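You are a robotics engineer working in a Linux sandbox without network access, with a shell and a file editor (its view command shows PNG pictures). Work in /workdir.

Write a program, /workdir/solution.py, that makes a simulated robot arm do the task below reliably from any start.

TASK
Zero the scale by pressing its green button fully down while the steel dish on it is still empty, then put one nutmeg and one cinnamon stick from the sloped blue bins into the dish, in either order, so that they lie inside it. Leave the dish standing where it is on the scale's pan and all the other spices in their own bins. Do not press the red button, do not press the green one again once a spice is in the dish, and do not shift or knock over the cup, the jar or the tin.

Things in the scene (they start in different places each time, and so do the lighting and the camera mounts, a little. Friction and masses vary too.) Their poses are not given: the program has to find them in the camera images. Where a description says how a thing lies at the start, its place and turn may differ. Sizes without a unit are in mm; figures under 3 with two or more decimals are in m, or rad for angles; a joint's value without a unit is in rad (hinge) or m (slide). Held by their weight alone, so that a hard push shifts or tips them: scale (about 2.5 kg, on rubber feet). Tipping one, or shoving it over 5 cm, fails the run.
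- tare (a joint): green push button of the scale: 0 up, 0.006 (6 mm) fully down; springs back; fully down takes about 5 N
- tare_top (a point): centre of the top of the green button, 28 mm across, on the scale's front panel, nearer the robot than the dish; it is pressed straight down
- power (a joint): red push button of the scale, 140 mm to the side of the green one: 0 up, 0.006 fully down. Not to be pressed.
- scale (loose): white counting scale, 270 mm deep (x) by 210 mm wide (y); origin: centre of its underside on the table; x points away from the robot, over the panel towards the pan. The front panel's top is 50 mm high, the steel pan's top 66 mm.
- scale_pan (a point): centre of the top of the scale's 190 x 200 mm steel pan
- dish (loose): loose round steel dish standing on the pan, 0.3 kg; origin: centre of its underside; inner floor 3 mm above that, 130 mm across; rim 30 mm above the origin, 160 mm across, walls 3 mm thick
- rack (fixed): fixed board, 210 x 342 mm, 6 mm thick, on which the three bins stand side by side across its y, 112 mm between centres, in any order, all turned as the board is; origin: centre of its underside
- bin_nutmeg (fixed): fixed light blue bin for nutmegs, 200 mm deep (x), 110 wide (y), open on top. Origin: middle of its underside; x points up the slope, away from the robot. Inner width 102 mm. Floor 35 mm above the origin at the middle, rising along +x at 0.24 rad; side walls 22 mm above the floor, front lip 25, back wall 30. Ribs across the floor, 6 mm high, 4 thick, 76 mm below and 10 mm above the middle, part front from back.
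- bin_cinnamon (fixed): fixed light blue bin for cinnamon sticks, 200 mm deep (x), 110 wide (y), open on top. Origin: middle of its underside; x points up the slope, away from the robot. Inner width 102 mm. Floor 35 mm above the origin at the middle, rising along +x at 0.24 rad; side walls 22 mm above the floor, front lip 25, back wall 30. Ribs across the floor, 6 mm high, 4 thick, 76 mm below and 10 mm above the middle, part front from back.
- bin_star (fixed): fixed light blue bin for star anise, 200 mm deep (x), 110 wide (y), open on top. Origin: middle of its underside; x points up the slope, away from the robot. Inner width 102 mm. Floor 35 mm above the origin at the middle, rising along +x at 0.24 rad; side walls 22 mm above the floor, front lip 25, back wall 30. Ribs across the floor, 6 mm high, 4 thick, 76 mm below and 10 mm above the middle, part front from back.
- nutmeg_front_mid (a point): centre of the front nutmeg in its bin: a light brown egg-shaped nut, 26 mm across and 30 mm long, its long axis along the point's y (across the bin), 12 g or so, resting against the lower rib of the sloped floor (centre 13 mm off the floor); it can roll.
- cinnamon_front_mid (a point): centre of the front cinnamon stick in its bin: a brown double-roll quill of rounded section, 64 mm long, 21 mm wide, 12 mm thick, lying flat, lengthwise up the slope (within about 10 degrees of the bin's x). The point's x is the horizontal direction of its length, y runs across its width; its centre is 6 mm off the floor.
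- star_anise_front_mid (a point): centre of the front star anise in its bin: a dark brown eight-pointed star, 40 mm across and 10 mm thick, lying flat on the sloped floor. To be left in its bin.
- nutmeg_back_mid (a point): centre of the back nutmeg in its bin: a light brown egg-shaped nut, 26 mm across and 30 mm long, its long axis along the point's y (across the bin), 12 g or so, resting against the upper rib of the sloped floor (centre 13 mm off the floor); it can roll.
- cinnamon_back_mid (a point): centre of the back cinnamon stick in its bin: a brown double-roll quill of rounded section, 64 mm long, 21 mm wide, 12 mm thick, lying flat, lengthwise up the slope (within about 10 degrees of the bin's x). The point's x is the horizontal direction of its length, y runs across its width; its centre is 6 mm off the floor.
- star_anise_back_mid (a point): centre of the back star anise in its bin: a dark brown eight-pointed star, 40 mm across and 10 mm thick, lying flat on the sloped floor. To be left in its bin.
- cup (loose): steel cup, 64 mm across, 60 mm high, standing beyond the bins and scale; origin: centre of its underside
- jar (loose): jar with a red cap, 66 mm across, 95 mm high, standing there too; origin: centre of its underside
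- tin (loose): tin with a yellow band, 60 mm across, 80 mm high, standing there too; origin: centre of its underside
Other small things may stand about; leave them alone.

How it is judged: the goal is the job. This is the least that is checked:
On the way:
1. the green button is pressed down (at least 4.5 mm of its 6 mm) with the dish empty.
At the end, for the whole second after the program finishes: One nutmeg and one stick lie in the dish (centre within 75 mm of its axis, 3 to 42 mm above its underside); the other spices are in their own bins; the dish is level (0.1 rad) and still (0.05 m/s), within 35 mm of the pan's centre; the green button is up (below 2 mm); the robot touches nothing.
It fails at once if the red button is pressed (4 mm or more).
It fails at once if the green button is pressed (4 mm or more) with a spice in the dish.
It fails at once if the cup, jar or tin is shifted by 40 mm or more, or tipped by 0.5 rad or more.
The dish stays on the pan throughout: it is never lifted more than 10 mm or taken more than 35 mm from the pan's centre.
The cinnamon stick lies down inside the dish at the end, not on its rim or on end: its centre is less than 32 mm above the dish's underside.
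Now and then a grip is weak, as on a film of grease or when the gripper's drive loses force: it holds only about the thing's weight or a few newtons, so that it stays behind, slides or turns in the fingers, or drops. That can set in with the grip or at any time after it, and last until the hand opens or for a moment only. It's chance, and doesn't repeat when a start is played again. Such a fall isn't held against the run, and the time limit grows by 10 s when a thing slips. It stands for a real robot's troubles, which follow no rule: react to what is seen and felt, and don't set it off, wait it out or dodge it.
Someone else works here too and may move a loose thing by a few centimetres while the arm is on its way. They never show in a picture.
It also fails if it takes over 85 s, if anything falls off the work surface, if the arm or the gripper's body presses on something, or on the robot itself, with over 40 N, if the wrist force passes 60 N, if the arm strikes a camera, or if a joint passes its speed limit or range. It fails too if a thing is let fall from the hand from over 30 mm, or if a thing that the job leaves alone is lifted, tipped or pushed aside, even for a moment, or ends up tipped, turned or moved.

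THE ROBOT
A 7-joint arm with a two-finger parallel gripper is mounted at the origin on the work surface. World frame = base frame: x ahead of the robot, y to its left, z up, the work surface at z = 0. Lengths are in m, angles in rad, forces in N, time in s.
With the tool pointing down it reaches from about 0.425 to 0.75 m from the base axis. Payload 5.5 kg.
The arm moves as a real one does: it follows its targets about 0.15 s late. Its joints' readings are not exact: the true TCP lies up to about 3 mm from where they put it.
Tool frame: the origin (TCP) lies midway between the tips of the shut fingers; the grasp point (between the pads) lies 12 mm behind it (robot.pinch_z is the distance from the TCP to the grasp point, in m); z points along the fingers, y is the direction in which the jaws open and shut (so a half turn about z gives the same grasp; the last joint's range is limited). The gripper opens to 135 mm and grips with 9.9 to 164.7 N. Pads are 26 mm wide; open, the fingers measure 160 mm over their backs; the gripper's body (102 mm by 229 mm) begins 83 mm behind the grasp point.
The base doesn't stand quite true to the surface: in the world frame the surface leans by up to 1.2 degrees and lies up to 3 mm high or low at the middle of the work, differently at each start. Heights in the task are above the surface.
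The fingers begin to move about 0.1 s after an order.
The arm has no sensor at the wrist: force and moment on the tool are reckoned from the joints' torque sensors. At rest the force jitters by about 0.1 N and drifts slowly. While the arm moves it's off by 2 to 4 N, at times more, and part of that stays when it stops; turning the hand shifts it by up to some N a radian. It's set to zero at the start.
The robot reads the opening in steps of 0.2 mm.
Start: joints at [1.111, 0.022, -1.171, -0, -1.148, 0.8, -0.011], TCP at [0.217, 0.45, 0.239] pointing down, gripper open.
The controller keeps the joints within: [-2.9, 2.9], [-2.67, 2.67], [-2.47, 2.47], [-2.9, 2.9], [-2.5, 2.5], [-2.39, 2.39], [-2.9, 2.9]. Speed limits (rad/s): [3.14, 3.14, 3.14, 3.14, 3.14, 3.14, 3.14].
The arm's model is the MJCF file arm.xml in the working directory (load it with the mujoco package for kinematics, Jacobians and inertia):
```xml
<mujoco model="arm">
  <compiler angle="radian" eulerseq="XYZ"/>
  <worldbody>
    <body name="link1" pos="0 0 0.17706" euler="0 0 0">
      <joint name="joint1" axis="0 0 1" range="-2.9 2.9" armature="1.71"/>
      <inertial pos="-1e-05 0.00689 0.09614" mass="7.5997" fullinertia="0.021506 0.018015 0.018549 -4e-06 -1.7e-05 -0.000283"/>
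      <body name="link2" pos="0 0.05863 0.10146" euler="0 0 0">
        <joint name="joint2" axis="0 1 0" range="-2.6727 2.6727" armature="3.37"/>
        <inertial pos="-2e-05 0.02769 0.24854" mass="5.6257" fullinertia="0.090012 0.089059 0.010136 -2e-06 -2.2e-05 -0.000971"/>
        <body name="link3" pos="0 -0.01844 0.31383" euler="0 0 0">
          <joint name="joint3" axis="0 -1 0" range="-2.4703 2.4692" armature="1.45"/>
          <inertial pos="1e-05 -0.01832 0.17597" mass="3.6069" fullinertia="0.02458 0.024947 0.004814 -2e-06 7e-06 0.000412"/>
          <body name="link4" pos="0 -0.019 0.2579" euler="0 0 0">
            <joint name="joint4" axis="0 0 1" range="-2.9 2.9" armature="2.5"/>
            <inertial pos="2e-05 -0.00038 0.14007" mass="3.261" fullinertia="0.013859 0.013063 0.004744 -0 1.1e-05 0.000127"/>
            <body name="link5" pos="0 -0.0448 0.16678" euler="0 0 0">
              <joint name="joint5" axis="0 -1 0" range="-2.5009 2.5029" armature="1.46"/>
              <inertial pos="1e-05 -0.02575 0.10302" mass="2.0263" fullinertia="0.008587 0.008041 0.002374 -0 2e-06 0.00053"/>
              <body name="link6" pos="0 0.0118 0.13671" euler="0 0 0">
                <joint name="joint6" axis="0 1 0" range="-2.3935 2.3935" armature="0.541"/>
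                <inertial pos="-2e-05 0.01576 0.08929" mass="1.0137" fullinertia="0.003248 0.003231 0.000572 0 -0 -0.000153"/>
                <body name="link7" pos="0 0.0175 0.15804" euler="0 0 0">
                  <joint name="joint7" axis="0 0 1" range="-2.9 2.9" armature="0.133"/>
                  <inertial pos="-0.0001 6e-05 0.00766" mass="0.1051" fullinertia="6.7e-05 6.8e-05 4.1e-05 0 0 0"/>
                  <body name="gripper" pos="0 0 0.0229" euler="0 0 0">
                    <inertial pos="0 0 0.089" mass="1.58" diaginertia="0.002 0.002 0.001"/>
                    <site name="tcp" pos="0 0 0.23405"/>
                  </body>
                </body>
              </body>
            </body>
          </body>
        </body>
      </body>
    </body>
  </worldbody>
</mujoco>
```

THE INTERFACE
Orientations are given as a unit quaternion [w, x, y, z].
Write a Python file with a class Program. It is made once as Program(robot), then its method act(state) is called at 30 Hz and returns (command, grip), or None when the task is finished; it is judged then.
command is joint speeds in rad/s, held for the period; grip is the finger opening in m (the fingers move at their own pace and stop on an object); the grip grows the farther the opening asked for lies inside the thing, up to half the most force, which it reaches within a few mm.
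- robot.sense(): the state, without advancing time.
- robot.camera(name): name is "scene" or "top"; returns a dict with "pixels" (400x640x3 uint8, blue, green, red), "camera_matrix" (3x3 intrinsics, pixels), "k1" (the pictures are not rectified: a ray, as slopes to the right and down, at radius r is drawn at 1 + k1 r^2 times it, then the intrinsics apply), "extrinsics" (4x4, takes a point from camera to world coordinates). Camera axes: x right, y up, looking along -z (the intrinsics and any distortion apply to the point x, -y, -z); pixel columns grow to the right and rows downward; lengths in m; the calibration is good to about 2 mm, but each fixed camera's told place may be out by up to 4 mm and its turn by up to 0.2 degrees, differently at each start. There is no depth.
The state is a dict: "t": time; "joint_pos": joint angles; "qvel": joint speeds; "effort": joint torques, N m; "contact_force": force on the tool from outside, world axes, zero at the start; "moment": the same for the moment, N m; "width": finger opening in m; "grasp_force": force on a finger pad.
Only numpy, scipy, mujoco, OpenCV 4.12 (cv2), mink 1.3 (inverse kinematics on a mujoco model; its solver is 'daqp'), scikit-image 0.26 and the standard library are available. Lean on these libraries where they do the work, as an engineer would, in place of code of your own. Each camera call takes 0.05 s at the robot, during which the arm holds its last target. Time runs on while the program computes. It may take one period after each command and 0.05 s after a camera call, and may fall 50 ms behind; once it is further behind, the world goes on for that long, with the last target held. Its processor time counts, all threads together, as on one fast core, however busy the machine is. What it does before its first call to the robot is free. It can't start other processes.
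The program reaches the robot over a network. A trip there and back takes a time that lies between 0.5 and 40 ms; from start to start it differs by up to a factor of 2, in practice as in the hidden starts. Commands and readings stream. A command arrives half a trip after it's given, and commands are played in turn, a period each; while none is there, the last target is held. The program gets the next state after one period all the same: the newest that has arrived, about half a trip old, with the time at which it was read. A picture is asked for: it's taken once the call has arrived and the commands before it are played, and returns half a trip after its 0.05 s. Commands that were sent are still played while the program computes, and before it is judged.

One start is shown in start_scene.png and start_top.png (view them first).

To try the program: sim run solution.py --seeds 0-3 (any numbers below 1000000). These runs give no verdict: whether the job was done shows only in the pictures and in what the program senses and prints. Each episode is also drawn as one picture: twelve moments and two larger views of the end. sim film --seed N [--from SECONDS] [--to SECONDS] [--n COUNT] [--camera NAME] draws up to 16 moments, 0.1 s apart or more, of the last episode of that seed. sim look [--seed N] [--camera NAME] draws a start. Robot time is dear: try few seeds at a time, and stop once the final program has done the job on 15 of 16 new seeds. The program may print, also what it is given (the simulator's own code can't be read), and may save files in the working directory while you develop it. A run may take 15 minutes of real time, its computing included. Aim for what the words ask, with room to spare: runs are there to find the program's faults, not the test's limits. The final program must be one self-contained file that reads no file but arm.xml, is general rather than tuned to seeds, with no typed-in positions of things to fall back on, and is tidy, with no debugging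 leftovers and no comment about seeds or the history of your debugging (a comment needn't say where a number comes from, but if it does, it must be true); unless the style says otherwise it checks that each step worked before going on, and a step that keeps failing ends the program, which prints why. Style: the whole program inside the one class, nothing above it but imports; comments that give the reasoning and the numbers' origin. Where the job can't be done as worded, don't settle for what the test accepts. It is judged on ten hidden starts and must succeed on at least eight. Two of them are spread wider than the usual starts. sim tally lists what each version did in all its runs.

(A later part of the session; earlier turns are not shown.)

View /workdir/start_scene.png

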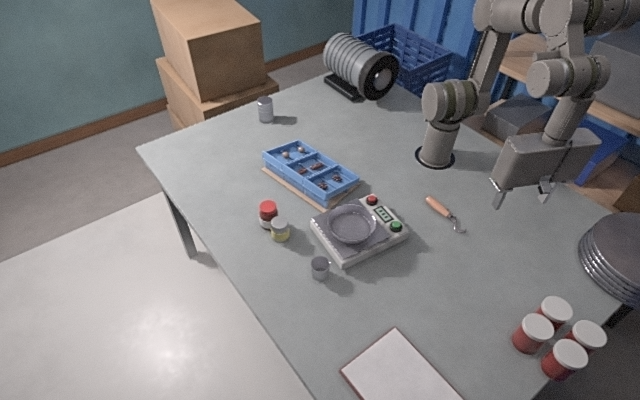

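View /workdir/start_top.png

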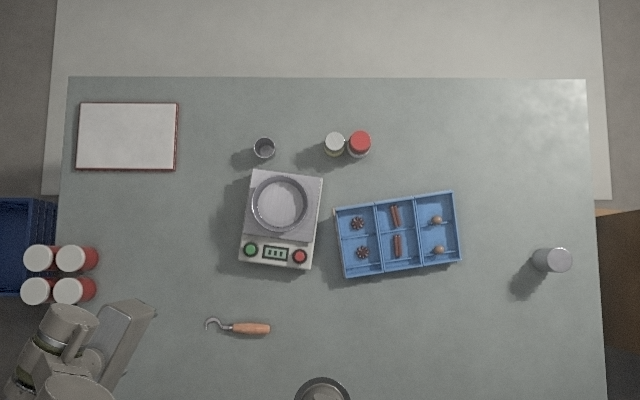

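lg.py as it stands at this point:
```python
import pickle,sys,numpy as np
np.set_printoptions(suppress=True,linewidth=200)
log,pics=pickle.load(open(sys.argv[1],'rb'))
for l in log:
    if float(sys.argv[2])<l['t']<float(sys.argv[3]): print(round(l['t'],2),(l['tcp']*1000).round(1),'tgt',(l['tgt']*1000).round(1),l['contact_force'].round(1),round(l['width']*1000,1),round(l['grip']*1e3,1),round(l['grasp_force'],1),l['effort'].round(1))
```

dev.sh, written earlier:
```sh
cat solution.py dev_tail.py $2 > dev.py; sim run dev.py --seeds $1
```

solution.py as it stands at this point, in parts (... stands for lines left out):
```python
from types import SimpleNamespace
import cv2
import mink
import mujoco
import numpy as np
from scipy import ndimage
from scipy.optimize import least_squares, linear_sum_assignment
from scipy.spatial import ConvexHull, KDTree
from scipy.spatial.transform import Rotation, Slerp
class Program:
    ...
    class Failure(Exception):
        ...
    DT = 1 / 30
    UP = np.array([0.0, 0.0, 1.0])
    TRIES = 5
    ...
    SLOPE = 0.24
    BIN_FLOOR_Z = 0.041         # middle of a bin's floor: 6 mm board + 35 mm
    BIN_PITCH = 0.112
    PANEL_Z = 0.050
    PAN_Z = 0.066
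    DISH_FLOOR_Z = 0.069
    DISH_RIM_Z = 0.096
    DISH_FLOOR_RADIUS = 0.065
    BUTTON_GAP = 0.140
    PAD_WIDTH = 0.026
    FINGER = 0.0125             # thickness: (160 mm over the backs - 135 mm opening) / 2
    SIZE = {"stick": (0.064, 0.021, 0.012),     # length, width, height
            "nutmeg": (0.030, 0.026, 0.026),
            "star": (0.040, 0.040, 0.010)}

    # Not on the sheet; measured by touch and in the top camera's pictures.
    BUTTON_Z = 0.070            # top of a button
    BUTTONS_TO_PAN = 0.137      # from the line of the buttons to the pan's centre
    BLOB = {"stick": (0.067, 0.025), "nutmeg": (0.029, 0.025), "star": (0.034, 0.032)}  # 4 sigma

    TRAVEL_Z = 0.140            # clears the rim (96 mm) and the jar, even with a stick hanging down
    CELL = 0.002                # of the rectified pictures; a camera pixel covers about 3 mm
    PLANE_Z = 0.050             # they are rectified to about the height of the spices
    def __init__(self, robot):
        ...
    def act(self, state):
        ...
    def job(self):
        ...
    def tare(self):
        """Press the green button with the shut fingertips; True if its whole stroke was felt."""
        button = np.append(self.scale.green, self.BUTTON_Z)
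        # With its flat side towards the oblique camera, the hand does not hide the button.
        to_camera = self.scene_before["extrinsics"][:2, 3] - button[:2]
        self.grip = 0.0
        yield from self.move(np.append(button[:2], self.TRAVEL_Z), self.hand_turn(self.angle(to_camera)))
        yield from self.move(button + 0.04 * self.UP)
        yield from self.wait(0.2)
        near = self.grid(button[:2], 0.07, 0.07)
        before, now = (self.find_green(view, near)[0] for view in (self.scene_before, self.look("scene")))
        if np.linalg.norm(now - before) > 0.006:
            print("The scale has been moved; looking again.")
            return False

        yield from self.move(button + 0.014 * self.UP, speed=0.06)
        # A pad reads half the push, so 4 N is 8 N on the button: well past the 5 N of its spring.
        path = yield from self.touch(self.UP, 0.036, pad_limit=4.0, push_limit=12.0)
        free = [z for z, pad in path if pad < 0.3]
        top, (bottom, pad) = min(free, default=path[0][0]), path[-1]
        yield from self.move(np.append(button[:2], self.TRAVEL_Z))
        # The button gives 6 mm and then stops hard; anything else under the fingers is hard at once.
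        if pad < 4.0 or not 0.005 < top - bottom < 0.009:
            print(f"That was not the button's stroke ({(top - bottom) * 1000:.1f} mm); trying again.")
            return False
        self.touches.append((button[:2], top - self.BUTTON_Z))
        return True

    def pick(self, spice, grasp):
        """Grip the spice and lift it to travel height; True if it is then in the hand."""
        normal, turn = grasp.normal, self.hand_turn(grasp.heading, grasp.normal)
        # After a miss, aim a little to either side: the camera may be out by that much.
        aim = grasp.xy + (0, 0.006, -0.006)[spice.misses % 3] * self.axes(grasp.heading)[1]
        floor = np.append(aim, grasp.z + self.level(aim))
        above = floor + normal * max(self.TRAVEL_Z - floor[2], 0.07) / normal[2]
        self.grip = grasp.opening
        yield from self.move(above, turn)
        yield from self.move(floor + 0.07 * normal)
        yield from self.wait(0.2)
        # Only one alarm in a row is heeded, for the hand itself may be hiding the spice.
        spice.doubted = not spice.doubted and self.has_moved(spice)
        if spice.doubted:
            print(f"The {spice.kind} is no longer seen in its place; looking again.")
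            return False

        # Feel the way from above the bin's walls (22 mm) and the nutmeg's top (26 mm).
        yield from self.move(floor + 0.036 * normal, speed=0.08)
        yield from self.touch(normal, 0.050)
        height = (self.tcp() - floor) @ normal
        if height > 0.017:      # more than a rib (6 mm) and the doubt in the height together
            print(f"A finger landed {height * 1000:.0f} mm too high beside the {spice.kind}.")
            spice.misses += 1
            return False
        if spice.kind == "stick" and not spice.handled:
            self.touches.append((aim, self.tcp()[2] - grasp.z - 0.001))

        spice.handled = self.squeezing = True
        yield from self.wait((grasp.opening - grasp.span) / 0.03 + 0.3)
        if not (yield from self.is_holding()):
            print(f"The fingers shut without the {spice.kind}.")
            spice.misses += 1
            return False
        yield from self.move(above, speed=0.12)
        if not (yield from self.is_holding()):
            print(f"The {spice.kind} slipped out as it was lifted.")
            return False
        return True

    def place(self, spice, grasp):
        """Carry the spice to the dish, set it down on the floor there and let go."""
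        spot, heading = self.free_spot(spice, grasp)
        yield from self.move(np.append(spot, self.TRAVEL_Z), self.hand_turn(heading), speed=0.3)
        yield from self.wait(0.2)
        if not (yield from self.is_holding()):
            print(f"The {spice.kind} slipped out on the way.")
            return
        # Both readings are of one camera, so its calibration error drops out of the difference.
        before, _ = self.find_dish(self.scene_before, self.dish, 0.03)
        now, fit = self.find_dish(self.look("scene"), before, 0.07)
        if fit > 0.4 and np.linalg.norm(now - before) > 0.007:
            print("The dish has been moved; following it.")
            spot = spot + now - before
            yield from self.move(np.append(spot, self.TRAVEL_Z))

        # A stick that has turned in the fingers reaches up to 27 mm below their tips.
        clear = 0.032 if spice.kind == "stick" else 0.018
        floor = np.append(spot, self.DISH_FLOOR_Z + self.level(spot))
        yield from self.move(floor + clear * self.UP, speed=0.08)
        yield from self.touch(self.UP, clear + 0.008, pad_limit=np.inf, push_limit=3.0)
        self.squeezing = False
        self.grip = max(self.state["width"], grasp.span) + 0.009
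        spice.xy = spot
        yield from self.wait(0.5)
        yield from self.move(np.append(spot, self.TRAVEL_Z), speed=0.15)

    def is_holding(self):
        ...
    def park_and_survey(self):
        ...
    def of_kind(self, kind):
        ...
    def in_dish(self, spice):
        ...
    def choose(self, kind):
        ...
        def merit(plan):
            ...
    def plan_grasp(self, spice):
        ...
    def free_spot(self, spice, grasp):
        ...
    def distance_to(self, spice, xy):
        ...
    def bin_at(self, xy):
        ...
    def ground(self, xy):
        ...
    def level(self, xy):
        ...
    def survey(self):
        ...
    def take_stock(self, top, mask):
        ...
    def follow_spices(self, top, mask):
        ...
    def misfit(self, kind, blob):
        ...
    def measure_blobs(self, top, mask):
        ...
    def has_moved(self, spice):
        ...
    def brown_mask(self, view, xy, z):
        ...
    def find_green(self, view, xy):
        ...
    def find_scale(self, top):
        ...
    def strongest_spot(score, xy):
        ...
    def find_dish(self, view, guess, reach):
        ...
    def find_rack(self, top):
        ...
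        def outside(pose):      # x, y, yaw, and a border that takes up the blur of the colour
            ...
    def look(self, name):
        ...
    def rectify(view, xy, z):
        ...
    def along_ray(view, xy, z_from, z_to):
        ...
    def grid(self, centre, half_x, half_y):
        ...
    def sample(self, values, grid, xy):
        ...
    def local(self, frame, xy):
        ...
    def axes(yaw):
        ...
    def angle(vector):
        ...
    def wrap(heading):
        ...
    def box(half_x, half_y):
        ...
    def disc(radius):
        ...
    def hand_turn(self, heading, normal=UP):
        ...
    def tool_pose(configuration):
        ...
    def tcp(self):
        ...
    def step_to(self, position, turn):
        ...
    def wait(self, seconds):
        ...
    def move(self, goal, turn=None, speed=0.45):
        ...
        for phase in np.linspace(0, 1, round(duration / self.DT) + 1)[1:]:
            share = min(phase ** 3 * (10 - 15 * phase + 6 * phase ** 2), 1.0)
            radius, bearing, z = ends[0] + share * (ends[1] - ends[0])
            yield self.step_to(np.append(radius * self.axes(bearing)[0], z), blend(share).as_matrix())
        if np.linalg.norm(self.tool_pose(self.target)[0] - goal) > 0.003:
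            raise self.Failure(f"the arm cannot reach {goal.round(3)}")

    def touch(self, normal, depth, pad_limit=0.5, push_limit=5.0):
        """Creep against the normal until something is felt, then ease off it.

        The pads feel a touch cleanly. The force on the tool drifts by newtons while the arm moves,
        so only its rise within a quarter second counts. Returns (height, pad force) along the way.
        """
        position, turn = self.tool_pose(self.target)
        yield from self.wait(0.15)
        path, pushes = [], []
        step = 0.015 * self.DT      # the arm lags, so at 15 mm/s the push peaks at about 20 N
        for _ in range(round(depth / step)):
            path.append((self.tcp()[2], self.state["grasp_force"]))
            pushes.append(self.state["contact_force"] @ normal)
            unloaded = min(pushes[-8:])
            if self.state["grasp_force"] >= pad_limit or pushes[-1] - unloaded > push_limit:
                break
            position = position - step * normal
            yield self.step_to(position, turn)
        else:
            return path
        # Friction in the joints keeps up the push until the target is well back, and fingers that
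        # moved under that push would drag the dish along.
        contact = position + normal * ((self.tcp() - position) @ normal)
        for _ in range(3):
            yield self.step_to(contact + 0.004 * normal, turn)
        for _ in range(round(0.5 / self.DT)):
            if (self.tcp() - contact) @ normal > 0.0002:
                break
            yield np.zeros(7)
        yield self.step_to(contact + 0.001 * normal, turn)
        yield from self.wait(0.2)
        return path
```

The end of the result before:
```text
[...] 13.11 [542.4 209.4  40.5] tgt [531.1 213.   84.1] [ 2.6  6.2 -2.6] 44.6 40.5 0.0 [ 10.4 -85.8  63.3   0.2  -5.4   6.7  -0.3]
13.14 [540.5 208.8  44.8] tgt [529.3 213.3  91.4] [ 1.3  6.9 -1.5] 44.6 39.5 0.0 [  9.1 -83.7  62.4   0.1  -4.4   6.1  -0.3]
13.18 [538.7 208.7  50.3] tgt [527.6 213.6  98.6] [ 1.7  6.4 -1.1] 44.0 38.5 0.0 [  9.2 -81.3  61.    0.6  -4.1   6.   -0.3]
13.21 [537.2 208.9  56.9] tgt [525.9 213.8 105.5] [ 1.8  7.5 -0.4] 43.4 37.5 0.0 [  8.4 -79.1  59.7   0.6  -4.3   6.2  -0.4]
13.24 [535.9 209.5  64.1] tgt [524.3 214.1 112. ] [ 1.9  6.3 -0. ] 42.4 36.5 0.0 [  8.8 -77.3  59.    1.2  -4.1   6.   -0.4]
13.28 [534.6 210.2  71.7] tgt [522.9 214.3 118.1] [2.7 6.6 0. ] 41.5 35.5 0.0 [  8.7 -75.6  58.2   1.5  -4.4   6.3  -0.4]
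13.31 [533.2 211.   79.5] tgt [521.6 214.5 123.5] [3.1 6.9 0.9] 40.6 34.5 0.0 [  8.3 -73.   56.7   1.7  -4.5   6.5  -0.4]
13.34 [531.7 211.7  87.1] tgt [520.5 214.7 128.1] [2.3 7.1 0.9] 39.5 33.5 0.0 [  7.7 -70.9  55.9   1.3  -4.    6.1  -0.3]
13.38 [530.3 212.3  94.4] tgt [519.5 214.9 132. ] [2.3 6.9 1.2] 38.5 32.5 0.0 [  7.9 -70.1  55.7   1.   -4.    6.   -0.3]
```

```bash
cd /workdir; python - <<'E'
s=open('solution.py').read()
a=s.index("    def touch(self")
s=s[:a]+'''    def touch(self, normal, height, beyond, pad_limit=0.5, push_limit=5.0):
        """Creep towards a surface expected `height` below, and at most `beyond` it, until it is felt.

        The pads feel a touch cleanly. The force on the tool drifts by newtons while the arm moves,
        so only its rise within a quarter second counts. Returns (TCP, pad force) along the way.
        """
        position, turn = self.tool_pose(self.target)
        yield from self.wait(0.15)
        path, pushes = [], []
        while height > -beyond:
            path.append((self.tcp(), self.state["grasp_force"]))
            pushes.append(self.state["contact_force"] @ normal)
            if self.state["grasp_force"] >= pad_limit or pushes[-1] - min(pushes[-8:]) > push_limit:
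                # Take back the lead that the target has over the arm, so that the push stops growing.
                yield self.step_to(position + normal * ((path[-1][0] - position) @ normal + 0.002), turn)
                break
            # The arm is stiff and lags: hitting a hard floor at 15 mm/s made about 30 N.
            step = (0.016 if height > 0.006 else 0.009) * self.DT
            position, height = position - step * normal, height - step
            yield self.step_to(position, turn)
        return path

    def ease_off(self, contact, normal):
        """End up 1 mm clear of what was touched, so that the fingers do not drag on it as they move.

        Friction in the joints keeps up the push until the target is some 7 mm back, so go well
        clear and come down again.
        """
        position, _ = self.tool_pose(self.target)
        contact = position + normal * ((contact - position) @ normal)
        yield from self.move(contact + 0.010 * normal)
        yield from self.wait(0.2)
        yield from self.move(contact + 0.001 * normal, speed=0.025)
        yield from self.wait(0.2)
'''
s=s.replace("BUTTON_Z = 0.070 ","BUTTON_Z = 0.072 ")
s=s.replace('''        path = yield from self.touch(self.UP, 0.036, pad_limit=4.0, push_limit=12.0)
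        free = [z for z, pad in path if pad < 0.3]
        top, (bottom, pad) = min(free, default=path[0][0]), path[-1]
''','''        path = yield from self.touch(self.UP, 0.014, 0.020, pad_limit=4.0, push_limit=12.0)
        top = min((tcp[2] for tcp, pad in path if pad < 0.3), default=0.0)
        bottom, pad = path[-1][0][2], path[-1][1]
''')
s=s.replace('''        yield from self.move(floor + 0.036 * normal, speed=0.08)
        yield from self.touch(normal, 0.050)
        height = (self.tcp() - floor) @ normal
''','''        yield from self.move(floor + 0.034 * normal, speed=0.08)
        contact, _ = (yield from self.touch(normal, 0.034, 0.015))[-1]
        height = (contact - floor) @ normal
''')
s=s.replace('''self.tcp()[2] - grasp.z - 0.001))

        spice.handled = self.squeezing = True
''','''contact[2] - grasp.z))
        yield from self.ease_off(contact, normal)

        spice.handled = self.squeezing = True
''')
s=s.replace('''        yield from self.touch(self.UP, clear + 0.008, pad_limit=np.inf, push_limit=3.0)
''','''        contact, _ = (yield from self.touch(self.UP, clear, 0.008, pad_limit=np.inf, push_limit=3.0))[-1]
        yield from self.ease_off(contact, self.UP)
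''')
open('solution.py','w').write(s)
s=open('dev_tail.py').read()
a=s.index("    def touch");b=s.index("    def pick")
s=s[:a]+'''    def touch(self,n,h,b,**k):
        self.i0=len(self.log);z0=self.tool_pose(self.target)[0];p=yield from Base.touch(self,n,h,b,**k)
        self.say('touch',p[-1][0],'vs expected',(p[-1][0]-z0)@n+h,'stroke',min([z[2] for z,q in p if q<.3],default=0)-p[-1][0][2])
        return p
    def ease_off(self,c,n):
        yield from Base.ease_off(self,c,n)
        f=[l['contact_force']@n for l in self.log[self.i0:]]
        self.say('   eased',(self.tcp()-c)@n,'max',max((l['tcp']-c)@n for l in self.log[-25:]),'peak %.1f left %.1f pad %.1f'%(max(f)-f[4],f[-1]-f[4],self.state['grasp_force']))
'''+s[b:]
open('dev_tail.py','w').write(s)
E
time bash dev.sh 1-2
```

```text
seed 1: ran (39.52 s, 0.26 s of it while the program computed)
  peaks (forces smoothed over 0.04 s; joint_speed as a share of its limit): {'wrist_N': 19.72, 'joint_speed': 0.76}
  printed:
    data/run_15330_16339.pkl
      0.0 survey dish [506.7, 294.4] green [365.7, 356.7]
      4.2 touch [366.0, 357.1, 68.6] vs expected -3.4 stroke 6.3
      4.7 pick stick [561.4, -111.2] z 32.6 lvl 0.6 margin 11.1 open 47.0 h 0.22
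      10.0 touch [563.6, -110.0, 32.3] vs expected -1.1 stroke 0.4
      10.9    eased 5.6 max 7.3 peak 22.4 left 1.1 pad 0.0
      13.0 picked True f 31.3 20.3
      18.0 touch [499.2, 314.7, 70.9] vs expected -0.4 stroke -70.9
      19.0    eased 3.2 max 6.7 peak 13.2 left 1.7 pad 31.3
      21.1 survey dish [506.7, 294.5] green [365.7, 356.7] stick [494.0, 320.1] 69.0 [73.2, 29.6]
      21.1 pick nutmeg [549.5, -214.8] z 25.6 lvl -0.2 margin 7.0 open 51.0 h 0.18
      26.5 touch [552.3, -218.6, 31.2] vs expected 5.9 stroke 0.3
      27.5    eased 3.8 max 4.0 peak 15.4 left 2.4 pad 5.3
      29.4 picked True f 30.3 27.9
      33.3 touch [511.1, 278.7, 76.3] vs expected 5.2 stroke -76.3
      34.3    eased 3.2 max 6.9 peak 10.1 left 1.2 pad 30.3
      37.8 survey dish [506.6, 294.6] green [365.6, 356.8] stick [494.0, 320.1] 69.0 [73.2, 29.6] nutmeg [505.0, 283.2] 69.0 [30.9, 27.9]
    Done at 37.8 s: scale zeroed, stick and nutmeg seen in the dish.
seed 2: ran (41.29 s, 0.15 s of it while the program computed)
  peaks (forces smoothed over 0.04 s; joint_speed as a share of its limit): {'wrist_N': 21.42, 'joint_speed': 0.76}
  printed:
    data/run_15330_16340.pkl
      0.0 survey dish [626.2, -184.5] green [509.0, -80.5]
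      5.4 touch [509.6, -80.5, 63.1] vs expected -8.9 stroke 6.4
      5.9 pick stick [529.8, 106.4] z 32.9 lvl -2.0 margin 11.9 open 47.0 h -0.05
      10.5 touch [531.2, 105.4, 34.2] vs expected 3.1 stroke 0.4
      11.5    eased 5.9 max 7.5 peak 19.9 left -1.4 pad 0.0
      13.5 picked True f 31.3 20.3
      18.2 touch [618.8, -164.3, 66.8] vs expected -1.1 stroke -66.8
      19.2    eased 3.4 max 6.6 peak 10.3 left -2.8 pad 31.3
      22.0 survey dish [626.2, -184.4] green [508.9, -80.5] stick [617.1, -164.2] 69.0 [74.6, 29.7]
      22.0 pick nutmeg [518.4, 222.6] z 25.9 lvl 0.2 margin 9.2 open 53.0 h -0.16
      27.3 touch [521.5, 220.6, 28.8] vs expected 2.5 stroke 0.2
      28.3    eased 5.6 max 7.2 peak 19.3 left 0.3 pad 0.0
      30.3 picked True f 31.2 27.9
      34.8 touch [626.7, -204.6, 66.2] vs expected -1.6 stroke -66.2
      35.7    eased 3.5 max 6.7 peak 8.2 left -1.1 pad 31.2
      39.6 survey dish [626.2, -184.4] green [509.0, -80.4] stick [617.1, -164.2] 69.0 [74.6, 29.7] nutmeg [630.4, -199.0] 69.0 [33.6, 30.6]
    Done at 39.6 s: scale zeroed, stick and nutmeg seen in the dish.
seed 1 drawn, picture: /workdir/pics/film_19_1.png
seed 2 drawn, picture: /workdir/pics/film_19_2.png
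2 run

real	1m37.997s
user	0m0.026s
sys	0m0.010s
```

View /workdir/pics/film_19_1.png

```bash
cd /workdir; python lg.py data/run_15330_16340.pkl 10.3 13.0 | cut -c1-95;  python lg.py data/run_15330_16339.pkl 26.4 29.0 | cut -c1-95
```

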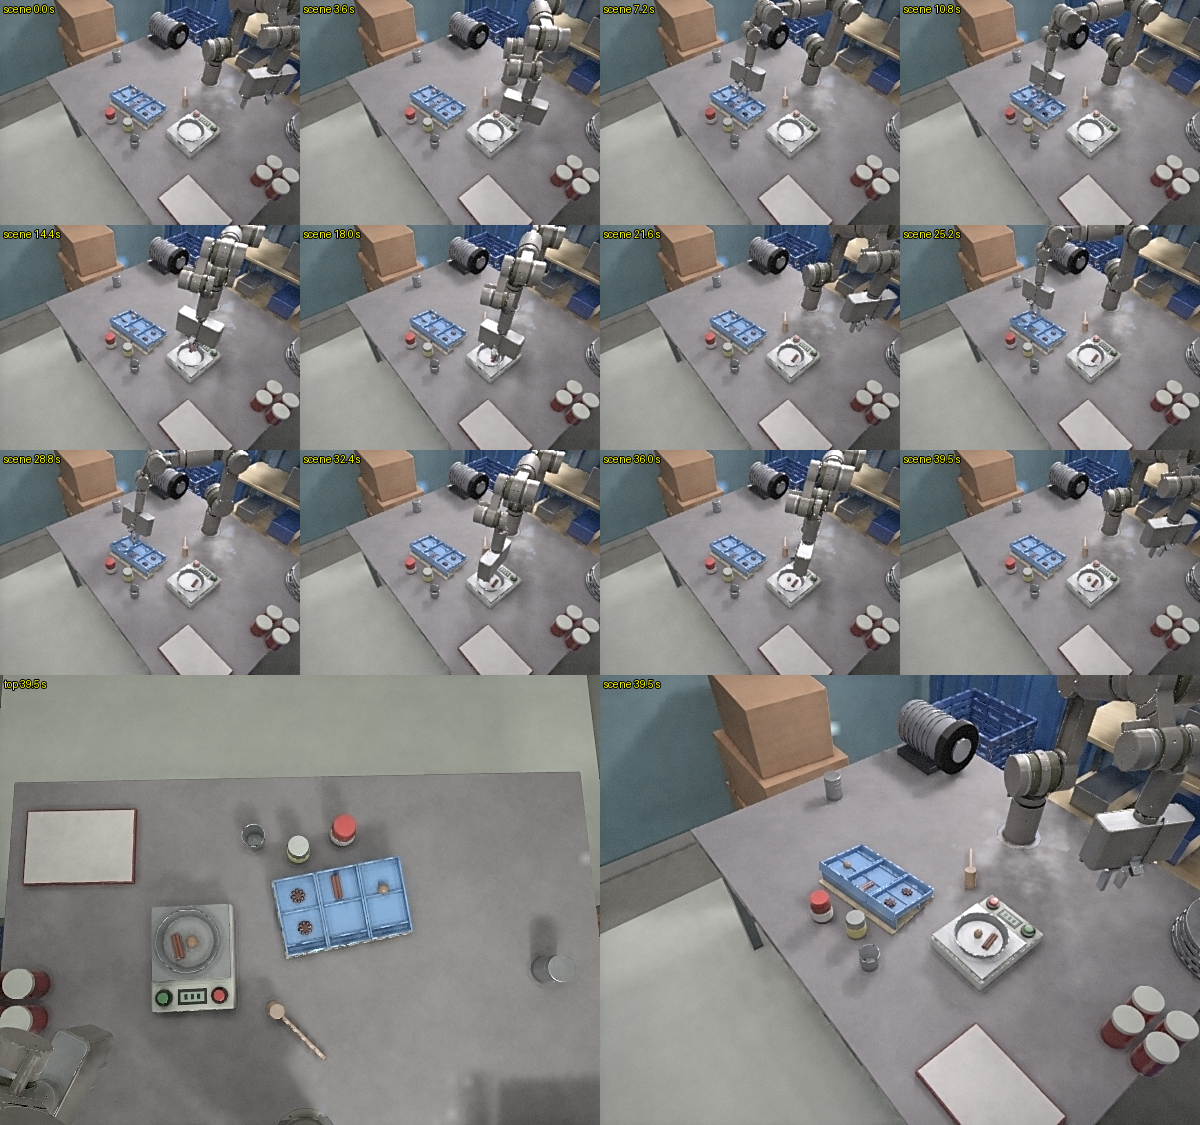

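```text
10.32 [530.9 105.4  35.2] tgt [530.8 105.2  32.7] [-1.8 -3.3 -0.8] 47.0 47.0 0.0 [-10.5  -5.9  
10.36 [531.  105.4  34.9] tgt [530.9 105.2  32.4] [-1.9 -3.3 -0.8] 47.0 47.0 0.0 [-10.7  -5.9  
10.39 [531.1 105.4  34.6] tgt [530.9 105.2  32.2] [-2.2 -3.2 -0.6] 47.0 47.0 0.0 [-10.6  -5.8  
10.43 [531.1 105.4  34.3] tgt [531.  105.2  31.9] [-2.1 -3.4 -0.3] 47.0 47.0 0.3 [-10.6  -6.   
10.46 [531.2 105.4  34.2] tgt [530.  105.4  35.9] [-7.4 -3.7 10.7] 47.0 47.0 6.2 [-11.1  -1.7  
10.49 [531.2 105.4  34.1] tgt [530.  105.4  36.2] [-9.2 -3.9 15.5] 47.0 47.0 8.8 [-11.4   0.5  
10.53 [531.2 105.4  34.1] tgt [529.6 105.4  37.6] [-10.9  -4.   19.2] 47.0 47.0 10.9 [-11.3   0
10.56 [531.2 105.4  34.1] tgt [529.1 105.5  39.8] [-10.8  -4.   18.8] 47.0 47.0 10.6 [ -9.7 -13
10.59 [531.2 105.4  34.1] tgt [528.6 105.6  42.1] [-10.8  -4.   18.8] 47.0 47.0 10.5 [ -9.2 -24
10.62 [531.2 105.4  34.1] tgt [528.2 105.7  43.4] [-10.8  -3.9  18.8] 47.0 47.0 10.5 [ -8.3 -35
10.66 [531.2 105.4  34.1] tgt [528.2 105.7  43.7] [-10.8  -3.9  18.7] 47.0 47.0 10.5 [ -6.8 -51
10.69 [531.2 105.4  34.1] tgt [528.2 105.7  43.7] [-10.3  -4.   17.6] 47.0 47.0 10.1 [ -5.1 -62
10.72 [531.2 105.4  34.3] tgt [528.2 105.7  43.7] [-4.6 -3.2 -0.7] 47.0 47.0 0.7 [ -3.9 -68.8  
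10.76 [531.2 105.3  34.7] tgt [528.2 105.7  43.7] [-2.  -3.7 -1.2] 47.0 47.0 0.0 [ -3.  -67.8  
10.79 [531.  105.2  35.1] tgt [528.2 105.7  43.7] [-1.7 -3.7 -1.1] 47.0 47.0 0.0 [ -2.1 -69.   
10.82 [530.5 105.1  35.6] tgt [528.2 105.7  43.7] [-1.2 -3.9 -1.2] 47.0 47.0 0.0 [ -1.2 -68.3  
10.86 [529.7 104.8  36.2] tgt [528.2 105.7  43.7] [-2.4 -3.9 -1.3] 47.0 47.0 0.0 [ -0.4 -68.4  
10.89 [528.9 104.5  36.9] tgt [528.2 105.6  43.7] [-2.3 -4.4 -1.7] 47.0 47.0 0.0 [  0.7 -68.   
10.93 [528.5 104.3  37.8] tgt [528.3 105.6  43.3] [-2.1 -4.7 -1.9] 47.0 47.0 0.0 [  1.8 -67.7  
10.96 [528.5 104.3  38.8] tgt [528.4 105.6  42.6] [-1.5 -4.8 -1.7] 47.0 47.0 0.0 [  2.7 -67.2  
10.99 [528.6 104.3  39.7] tgt [528.7 105.6  41.5] [-1.4 -5.  -1.5] 47.0 47.0 0.0 [  3.2 -66.9  
11.03 [528.8 104.3  40.5] tgt [529.  105.5  40.1] [-1.7 -5.2 -1. ] 47.0 47.0 0.0 [  3.7 -66.1  
11.06 [529.  104.4  41.1] tgt [529.4 105.5  38.6] [-1.5 -4.8 -1.4] 47.0 47.0 0.0 [  3.8 -65.6  
11.09 [529.2 104.4  41.4] tgt [529.7 105.4  37.2] [-1.1 -4.6 -0.8] 47.0 47.0 0.0 [  3.9 -64.7  
11.12 [529.2 104.4  41.4] tgt [530.  105.4  36.1] [-1.6 -4.7 -1.4] 47.0 47.0 0.0 [  3.5 -56.9  
11.16 [529.2 104.4  41.4] tgt [530.2 105.3  35.4] [-1.2 -4.4 -1. ] 47.0 47.0 0.0 [  3.1 -46.7  
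11.19 [529.2 104.4  41.4] tgt [530.3 105.3  35. ] [-1.5 -4.7 -1.5] 47.0 47.0 0.0 [  2.6 -35.   
11.22 [529.2 104.4  41.4] tgt [530.3 105.3  35. ] [-1.3 -4.6 -1.2] 47.0 47.0 0.0 [  2.1 -22.9  
11.26 [529.2 104.4  41.4] tgt [530.3 105.3  35. ] [-1.2 -4.6 -1. ] 47.0 47.0 0.0 [  1.8 -12.   
11.29 [529.2 104.4  41.4] tgt [530.3 105.3  35. ] [-1.4 -4.6 -1.1] 47.0 47.0 0.0 [ 1.6 -2.5 41.
11.32 [529.4 104.5  41.4] tgt [530.3 105.3  35. ] [-1.  -5.  -0.1] 47.0 47.0 0.0 [ 1.7 -2.7 39.
11.36 [529.7 104.6  41.1] tgt [530.3 105.3  35. ] [-1.6 -4.8 -1.1] 47.0 47.0 0.0 [ 1.5 -5.6 37.
11.39 [530.1 104.8  40.8] tgt [530.3 105.3  35. ] [-1.9 -4.8 -0.9] 47.0 47.0 0.0 [ 1.5 -5.4 35.
11.43 [530.4 104.9  40.5] tgt [530.3 105.3  35. ] [-2.  -4.7 -0.6] 47.0 47.0 0.0 [ 1.5 -5.4 33.
11.46 [530.5 104.9  40.1] tgt [530.3 105.3  35. ] [-2.9 -4.9 -0.8] 47.0 46.0 0.0 [ 1.4 -5.5 31.
11.49 [531.1 105.1  39.9] tgt [530.3 105.3  35. ] [-1.9 -5.2 -1. ] 47.0 45.0 0.0 [ 1.7 -5.9 29.
11.53 [531.6 105.3  39.7] tgt [530.3 105.3  35. ] [-1.7 -5.  -1.2] 47.0 44.0 0.0 [ 1.7 -6.1 27.
11.56 [532.  105.4  39.5] tgt [530.3 105.3  35. ] [-2.  -4.8 -1.1] 47.0 43.0 0.0 [ 1.4 -6.1 25.
11.59 [532.1 105.5  39.2] tgt [530.3 105.3  35. ] [-1.9 -4.4 -1.1] 46.8 42.0 0.0 [ 1.  -5.5 27.
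11.62 [532.  105.5  38.6] tgt [530.3 105.3  35. ] [-1.7 -4.1 -1. ] 46.3 41.0 0.0 [ 0.9 -6.1 27.
11.66 [531.7 105.4  38.1] tgt [530.3 105.3  35. ] [-1.8 -4.6 -1. ] 45.4 40.0 0.0 [ 1.  -6.2 28.
11.69 [531.5 105.3  37.6] tgt [530.3 105.3  35. ] [-1.7 -5.  -1. ] 44.6 39.0 0.0 [ 1.1 -6.4 28.
11.72 [531.3 105.3  37.2] tgt [530.3 105.3  35. ] [-1.5 -4.9 -0.8] 43.7 38.0 0.0 [ 1.  -6.2 27.
11.76 [531.2 105.2  36.9] tgt [530.3 105.3  35. ] [-1.1 -4.6 -0.6] 42.6 37.0 0.0 [ 0.9 -6.1 27.
11.79 [531.1 105.2  36.7] tgt [530.3 105.3  35. ] [-0.9 -4.6 -0.2] 41.7 36.0 0.0 [ 0.9 -5.9 27.
11.82 [531.1 105.2  36.5] tgt [530.3 105.3  35. ] [-1.  -4.7 -0.3] 40.7 35.0 0.0 [ 0.8 -5.9 27.
11.86 [531.  105.2  36.3] tgt [530.3 105.3  35. ] [-1.  -4.4 -0.4] 39.6 34.0 0.0 [ 0.5 -5.9 27.
11.89 [531.  105.2  36.2] tgt [530.3 105.3  35. ] [-0.9 -4.5 -0.4] 38.7 33.0 0.0 [ 0.5 -5.9 27.
11.93 [530.9 105.2  36.1] tgt [530.3 105.3  35. ] [-1.  -4.6 -0. ] 37.6 32.0 0.0 [ 0.5 -5.7 27.
11.96 [530.9 105.2  36. ] tgt [530.3 105.3  35. ] [-0.9 -4.5 -0.1] 36.7 31.0 0.0 [ 0.4 -5.7 27.
11.99 [530.9 105.2  35.9] tgt [530.3 105.3  35. ] [-0.9 -4.5  0. ] 35.7 30.0 0.0 [ 0.3 -5.7 27.
12.03 [530.9 105.2  35.9] tgt [530.3 105.3  35. ] [-0.7 -4.6 -0. ] 34.6 29.0 0.0 [ 0.2 -5.7 27.
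12.06 [530.9 105.2  35.8] tgt [530.3 105.3  35. ] [-0.7 -4.7 -0.1] 33.7 28.0 0.0 [ 0.2 -5.8 27.
12.09 [530.9 105.2  35.8] tgt [530.3 105.3  35. ] [-0.7 -4.7 -0.1] 32.6 27.0 0.0 [ 0.1 -5.7 27.
12.12 [530.9 105.2  35.8] tgt [530.3 105.3  35. ] [-0.7 -4.6 -0.2] 31.7 26.0 0.0 [-0.1 -5.8 27.
12.16 [530.9 105.2  35.7] tgt [530.3 105.3  35. ] [-0.8 -4.6 -0.2] 30.7 25.0 0.0 [-0.3 -5.8 27.
12.19 [530.9 105.2  35.7] tgt [530.3 105.3  35. ] [-0.8 -4.5 -0.2] 29.6 24.0 0.0 [-0.3 -5.6 27.
12.22 [530.9 105.2  35.7] tgt [530.3 105.3  35. ] [-0.7 -4.6 -0.3] 28.7 23.0 0.0 [-0.4 -5.7 27.
12.26 [530.9 105.2  35.7] tgt [530.3 105.3  35. ] [-0.7 -4.6 -0.2] 27.6 22.0 0.0 [-0.5 -5.8 27.
12.29 [530.9 105.2  35.7] tgt [530.3 105.3  35. ] [-0.6 -4.5 -0.3] 26.7 21.0 0.0 [-0.7 -5.8 27.
12.32 [530.9 105.2  35.7] tgt [530.3 105.3  35. ] [-0.7 -4.6 -0.2] 25.7 20.0 0.0 [-0.7 -5.7 27.
12.36 [530.9 105.2  35.7] tgt [530.3 105.3  35. ] [-0.6 -4.5 -0.2] 24.6 19.0 0.0 [-0.8 -5.7 27.
12.39 [530.9 105.2  35.7] tgt [530.3 105.3  35. ] [-0.6 -4.6 -0.1] 23.7 18.0 0.0 [-0.9 -5.7 27.
12.43 [530.9 105.2  35.7] tgt [530.3 105.3  35. ] [-0.6 -4.5 -0.2] 22.6 17.0 0.0 [-1.  -5.7 27.
12.46 [530.9 105.2  35.7] tgt [530.3 105.3  35. ] [-0.5 -4.5 -0.2] 21.7 16.0 0.0 [-1.1 -5.7 27.
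12.49 [530.9 105.2  35.7] tgt [530.3 105.3  35. ] [-0.6 -4.6 -0.2] 20.7 20.0 10.0 [-1.1 -5.7 27
12.53 [530.9 105.2  35.7] tgt [530.3 105.3  35. ] [-0.6 -4.6 -0.1] 20.1 19.4 52.7 [-1.3 -5.8 27
12.56 [530.9 105.2  35.7] tgt [530.3 105.3  35. ] [-0.7 -4.6 -0.1] 19.8 19.1 82.4 [-1.3 -5.7 27
12.59 [530.9 105.2  35.7] tgt [530.3 105.3  35. ] [-0.7 -4.7 -0.2] 19.8 19.1 82.3 [-1.4 -5.7 27
12.62 [530.9 105.2  35.7] tgt [530.3 105.3  35. ] [-0.7 -4.6 -0.1] 19.8 19.1 82.3 [-1.5 -5.8 27
12.66 [530.9 105.2  35.7] tgt [530.2 105.3  35.4] [-0.7 -4.6 -0. ] 20.1 19.4 37.7 [-1.6 -5.7 27
12.69 [530.9 105.2  35.6] tgt [530.  105.3  36.2] [-0.7 -4.7 -0.1] 20.1 19.4 40.5 [-1.8 -5.7 27
12.72 [530.9 105.2  35.7] tgt [529.6 105.4  37.7] [-0.6 -4.6 -0.1] 20.1 19.4 43.1 [-2.3 -6.1 27
12.76 [530.9 105.2  35.7] tgt [529.1 105.5  39.9] [-0.7 -4.7 -0. ] 20.1 19.4 43.7 [-2.6 -8.3 28
12.79 [530.9 105.2  35.7] tgt [528.3 105.6  43. ] [-0.7 -4.7 -0.1] 20.1 19.4 39.4 [ -2.2 -13.5 
12.82 [530.9 105.2  35.6] tgt [527.4 105.8  46.9] [-0.7 -4.8  0.1] 20.3 19.6 36.5 [ -1.4 -23.8 
12.86 [530.9 105.2  35.6] tgt [526.3 106.   51.6] [-0.7 -4.8 -0. ] 20.3 19.6 35.7 [  0.4 -40.4 
12.89 [530.9 105.2  35.7] tgt [525.  106.3  57. ] [-0.7 -4.6  0.1] 20.3 19.6 35.5 [  2.8 -64.3 
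12.93 [530.9 105.2  35.8] tgt [523.5 106.5  63.1] [-1.2 -4.9 -2.1] 20.3 19.6 35.5 [  6.3 -77.3 
12.96 [530.7 105.1  36.9] tgt [521.9 106.8  69.7] [ 0.  -3.7 -2.6] 20.3 19.6 33.4 [ 10.2 -77.3 
12.99 [529.7 104.7  39.3] tgt [520.2 107.1  76.6] [ 0.  -3.2 -2.4] 20.3 19.6 31.9 [ 15.1 -77.6 
26.42 [ 552.2 -218.6   31.8] tgt [ 552.3 -217.8   29.2] [-4.   0.1 -1.2] 51.0 51.0 0.2 [ 12.6 -
26.45 [ 552.3 -218.6   31.5] tgt [ 552.4 -217.8   29. ] [-4.2 -0.1 -1. ] 51.0 51.0 0.2 [ 12.6 -
26.48 [ 552.3 -218.6   31.2] tgt [ 551.4 -218.    33.1] [-6.4  0.1  5.5] 51.0 51.0 3.9 [ 13.  -
26.52 [ 552.4 -218.6   31.1] tgt [ 551.3 -218.    33.4] [-7.8 -0.  10.1] 51.0 51.0 6.2 [13.5 -9
26.55 [ 552.4 -218.6   31.1] tgt [ 551.  -218.1   34.7] [-8.9 -0.1 13. ] 51.0 51.0 7.8 [13.5 -9
26.58 [ 552.4 -218.6   31.1] tgt [ 550.4 -218.2   37. ] [-8.8  0.1 12.2] 51.0 51.0 7.3 [ 11.6 -
26.62 [ 552.4 -218.6   31.1] tgt [ 549.9 -218.3   39.2] [-8.7  0.1 12.1] 51.0 51.0 7.3 [ 10.8 -
26.65 [ 552.4 -218.6   31.1] tgt [ 549.6 -218.3   40.6] [-8.8  0.1 12.2] 51.0 51.0 7.3 [  9.7 -
26.68 [ 552.4 -218.6   31.1] tgt [ 549.5 -218.3   40.9] [-8.8  0.1 12.2] 51.0 51.0 7.3 [  7.8 -
26.72 [ 552.4 -218.6   31.1] tgt [ 549.5 -218.3   40.9] [-8.8  0.1 12.1] 51.0 51.0 7.3 [  5.6 -
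26.75 [ 552.4 -218.6   31.2] tgt [ 549.5 -218.3   40.9] [-8.1 -0.   0.9] 51.0 51.0 2.0 [  4.3 -
26.78 [ 552.7 -218.7   31.7] tgt [ 549.5 -218.3   40.9] [-3.1 -0.4 -1.2] 51.0 51.0 0.0 [  3.1 -
26.82 [ 552.8 -218.8   32.4] tgt [ 549.5 -218.3   40.9] [-3.  -0.6 -1.4] 51.0 51.0 0.0 [  1.9 -
26.85 [ 552.4 -218.6   33. ] tgt [ 549.5 -218.3   40.9] [-3.8 -0.4 -1.5] 51.0 51.0 0.0 [  0.8 -
26.88 [ 552.  -218.4   33.7] tgt [ 549.5 -218.3   40.9] [-1.  -6.6 -8. ] 51.0 51.0 3.3 [ -0.3 -
26.92 [ 551.9 -218.3   34.3] tgt [ 549.5 -218.3   40.8] [ -0.6  -8.6 -10.5] 51.0 51.0 4.3 [ -1.
26.95 [ 551.8 -218.3   34.7] tgt [ 549.6 -218.3   40.5] [ -0.9  -9.4 -11.6] 50.9 51.0 4.7 [ -1.
26.98 [ 551.8 -218.3   35. ] tgt [ 549.8 -218.3   39.7] [ -1.2  -9.5 -11.9] 50.9 51.0 4.7 [ -0.
27.02 [ 551.8 -218.3   35.2] tgt [ 550.1 -218.2   38.6] [ -1.1  -9.4 -12. ] 50.9 51.0 4.7 [ -0.
27.05 [ 551.8 -218.3   35.2] tgt [ 550.4 -218.2   37.2] [ -0.8  -9.4 -12.8] 50.9 51.0 4.8 [  0.
27.08 [ 551.8 -218.3   35.2] tgt [ 550.7 -218.1   35.7] [ -0.7  -9.5 -12.8] 50.9 51.0 4.7 [  1.
27.12 [ 551.8 -218.3   35.2] tgt [ 551.1 -218.    34.4] [ -0.6  -9.4 -12.7] 50.9 51.0 4.7 [  2.
27.15 [ 551.8 -218.3   35.2] tgt [ 551.3 -218.    33.2] [ -0.7  -9.5 -12.7] 50.9 51.0 4.7 [  3.
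27.18 [ 551.8 -218.3   35.2] tgt [ 551.5 -218.    32.5] [ -0.7  -9.5 -12.8] 50.9 51.0 4.7 [  5.
27.22 [ 551.8 -218.3   35.2] tgt [ 551.6 -218.    32.2] [ -0.6  -9.5 -12.8] 50.9 51.0 4.7 [  6.
27.25 [ 551.8 -218.3   35.2] tgt [ 551.6 -218.    32.1] [ -0.7  -9.4 -12.7] 50.9 51.0 4.7 [  7.
27.28 [ 551.8 -218.3   35.2] tgt [ 551.6 -218.    32.1] [ -0.7  -9.5 -12.7] 50.9 51.0 4.7 [  8.
27.32 [ 551.8 -218.3   35.2] tgt [ 551.6 -218.    32.1] [ -0.6  -9.4 -12.7] 50.9 51.0 4.7 [  9.
27.35 [ 551.8 -218.3   35.2] tgt [ 551.6 -218.    32.1] [ -1.5  -9.2 -10.6] 50.9 51.0 4.7 [  9.
27.38 [ 551.8 -218.3   35.1] tgt [ 551.6 -218.    32.1] [-1.6 -9.7 -3.2] 50.9 51.0 5.1 [  9.4 -
27.42 [ 551.8 -218.3   35. ] tgt [ 551.6 -218.    32.1] [-1.8 -9.8 -0.2] 50.9 51.0 5.2 [  9.5 -
27.45 [ 551.8 -218.3   35. ] tgt [ 551.6 -218.    32.1] [-1.9 -9.9  1. ] 50.9 51.0 5.3 [  9.5 -
27.48 [ 551.8 -218.3   35. ] tgt [ 551.6 -218.    32.1] [ -2.  -10.    1.9] 50.9 50.2 5.3 [  9.
27.52 [ 551.8 -218.3   35. ] tgt [ 551.6 -218.    32.1] [ -2.  -10.    2.2] 50.9 50.2 5.3 [  9.
27.55 [ 551.8 -218.3   35. ] tgt [ 551.6 -218.    32.1] [ -2.1 -10.    2.4] 50.9 50.2 5.3 [  9.
27.58 [ 551.8 -218.3   35. ] tgt [ 551.6 -218.    32.1] [ -2.1 -10.    2.6] 50.9 50.2 5.3 [  9.
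27.62 [ 551.8 -218.2   35. ] tgt [ 551.6 -218.    32.1] [-2.1 -8.   2.7] 50.7 49.2 4.3 [  9.5 -
27.65 [ 551.7 -218.1   35. ] tgt [ 551.6 -218.    32.1] [-2.7 -4.3  2.3] 50.4 48.2 2.4 [  9.4 -
27.68 [ 551.7 -218.1   34.9] tgt [ 551.6 -218.    32.1] [-2.9 -3.1  1.1] 50.2 47.2 1.7 [  9.5 -
27.72 [ 551.7 -218.1   34.9] tgt [ 551.6 -218.    32.1] [-2.8 -2.3  0.4] 50.2 46.2 1.4 [ 9.4 -7
27.75 [ 551.7 -218.    34.8] tgt [ 551.6 -218.    32.1] [-2.8 -1.4 -0. ] 50.1 45.2 0.5 [ 9.5 -9
27.78 [ 551.4 -217.9   34.4] tgt [ 551.6 -218.    32.1] [-4.  -0.2 -1.9] 49.5 44.2 0.0 [  9.7 -
27.82 [ 551.3 -217.8   34. ] tgt [ 551.6 -218.    32.1] [-4.1  0.3 -2.3] 48.7 43.2 0.0 [  9.6 -
27.85 [ 551.2 -217.7   33.6] tgt [ 551.6 -218.    32.1] [-4.1  0.7 -2.2] 47.7 42.2 0.0 [  9.7 -
27.88 [ 551.  -217.7   33.3] tgt [ 551.6 -218.    32.1] [-3.8  0.6 -2.3] 46.8 41.2 0.0 [  9.7 -
27.92 [ 551.  -217.6   33. ] tgt [ 551.6 -218.    32.1] [-4.   0.6 -2.6] 45.9 40.2 0.0 [  9.8 -
27.95 [ 550.9 -217.6   32.8] tgt [ 551.6 -218.    32.1] [-4.1  0.9 -2.6] 44.8 39.2 0.0 [  9.7 -
27.98 [ 550.8 -217.5   32.6] tgt [ 551.6 -218.    32.1] [-4.   0.9 -2.3] 43.8 38.2 0.0 [  9.7 -
28.02 [ 550.8 -217.5   32.5] tgt [ 551.6 -218.    32.1] [-3.9  0.7 -2.1] 42.7 37.2 0.0 [  9.9 -
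28.05 [ 550.7 -217.5   32.4] tgt [ 551.6 -218.    32.1] [-4.   0.9 -2.1] 41.8 36.2 0.0 [ 10.1 -
28.08 [ 551.  -217.6   32.3] tgt [ 551.6 -218.    32.1] [-3.4  0.6 -2.1] 40.9 35.2 0.0 [ 10.1 -
28.12 [ 551.3 -217.8   32.3] tgt [ 551.6 -218.    32.1] [-3.5  0.7 -2. ] 39.8 34.2 0.1 [ 10.1 -
28.15 [ 551.4 -217.9   32.3] tgt [ 551.6 -218.    32.1] [-3.4  0.6 -2.1] 38.8 33.2 0.1 [ 10.2 -
28.18 [ 551.4 -217.9   32.3] tgt [ 551.6 -218.    32.1] [-3.4  0.6 -2.1] 37.8 32.2 0.1 [ 10.3 -
28.22 [ 551.4 -217.9   32.2] tgt [ 551.6 -218.    32.1] [-3.4  0.7 -2.3] 36.8 31.2 0.1 [ 10.4 -
28.25 [ 551.4 -217.9   32.2] tgt [ 551.6 -218.    32.1] [-3.5  0.6 -2.3] 35.9 30.2 0.1 [ 10.4 -
28.28 [ 551.4 -217.9   32.2] tgt [ 551.6 -218.    32.1] [-3.3  0.6 -2.2] 34.8 29.2 0.1 [ 10.6 -
28.32 [ 551.4 -217.9   32.2] tgt [ 551.6 -218.    32.1] [-3.3  0.5 -2.2] 33.9 28.2 0.1 [ 10.6 -
28.35 [ 551.5 -218.    32.2] tgt [ 551.6 -218.    32.1] [-3.3  0.5 -2.1] 32.8 27.2 0.1 [ 10.8 -
28.38 [ 551.5 -218.    32.2] tgt [ 551.6 -218.    32.1] [-3.3  0.3 -2.2] 31.8 26.2 0.1 [ 11.  -
28.42 [ 551.5 -218.    32.2] tgt [ 551.6 -218.    32.1] [-3.3  0.4 -2.2] 30.9 25.2 0.1 [ 10.9 -
28.45 [ 551.5 -218.    32.2] tgt [ 551.6 -218.    32.1] [-3.4  0.4 -2.1] 29.8 24.2 0.1 [ 11.2 -
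28.48 [ 551.5 -218.    32.2] tgt [ 551.6 -217.9   32.2] [-3.4  0.4 -2. ] 28.9 28.2 5.4 [ 11.2 -
28.52 [ 551.5 -218.    32.2] tgt [ 551.5 -218.    32.5] [-3.4  0.3 -2. ] 28.1 27.4 32.3 [ 11.3 
28.55 [ 551.5 -218.    32.2] tgt [ 551.4 -218.    33.2] [-3.5  0.4 -2. ] 27.6 26.9 64.7 [ 11.5 
28.58 [ 551.5 -218.    32.2] tgt [ 551.  -218.1   34.6] [-3.4  0.4 -2. ] 27.3 26.6 82.5 [ 12.2 
28.62 [ 551.5 -218.    32.2] tgt [ 550.5 -218.2   36.7] [-3.2  0.4 -2. ] 27.3 26.6 27.4 [ 12.4 
28.65 [ 551.5 -218.    32.2] tgt [ 549.8 -218.3   39.6] [-3.5  0.5 -2.1] 27.9 27.2 28.7 [ 11.9 
28.68 [ 551.5 -218.    32.2] tgt [ 548.9 -218.5   43.3] [-3.5  0.8 -2.1] 27.9 27.2 33.3 [ 10.9 
28.72 [ 551.5 -218.    32.2] tgt [ 547.9 -218.7   47.7] [-3.5  0.7 -2.1] 27.8 27.1 40.3 [  8.8 
28.75 [ 551.7 -218.1   32.4] tgt [ 546.6 -218.9   52.9] [-3.8  0.2 -3.3] 27.8 27.1 43.5 [  6.2 
28.78 [ 552.3 -218.4   33.1] tgt [ 545.2 -219.2   58.7] [-2.5 -0.2 -3.8] 27.8 27.1 35.5 [  2.2 
28.82 [ 552.9 -218.7   34.8] tgt [ 543.7 -219.5   65. ] [-1.6 -0.8 -4.3] 27.9 27.2 32.2 [ -3.  
28.85 [ 552.6 -218.5   37.7] tgt [ 542.  -219.8   71.8] [-3.3  0.1 -4.3] 27.9 27.2 33.0 [ -9.4 
28.88 [ 551.6 -217.7   41.5] tgt [ 540.3 -220.1   78.9] [-2.8  2.3 -4.3] 27.9 27.2 33.6 [-13.5 
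28.92 [ 550.2 -217.2   46.1] tgt [ 538.6 -220.5   86.1] [-3.5  1.9 -5. ] 27.9 27.2 33.8 [-12.5 
28.95 [ 548.8 -217.1   51.6] tgt [ 536.9 -220.8   93.3] [-3.3  1.5 -4.9] 27.9 27.2 31.8 [-12.1 
28.98 [ 547.3 -217.3   57.7] tgt [ 535.2 -221.1  100.3] [-3.2  1.3 -3. ] 27.9 27.2 30.9 [-11.9
```

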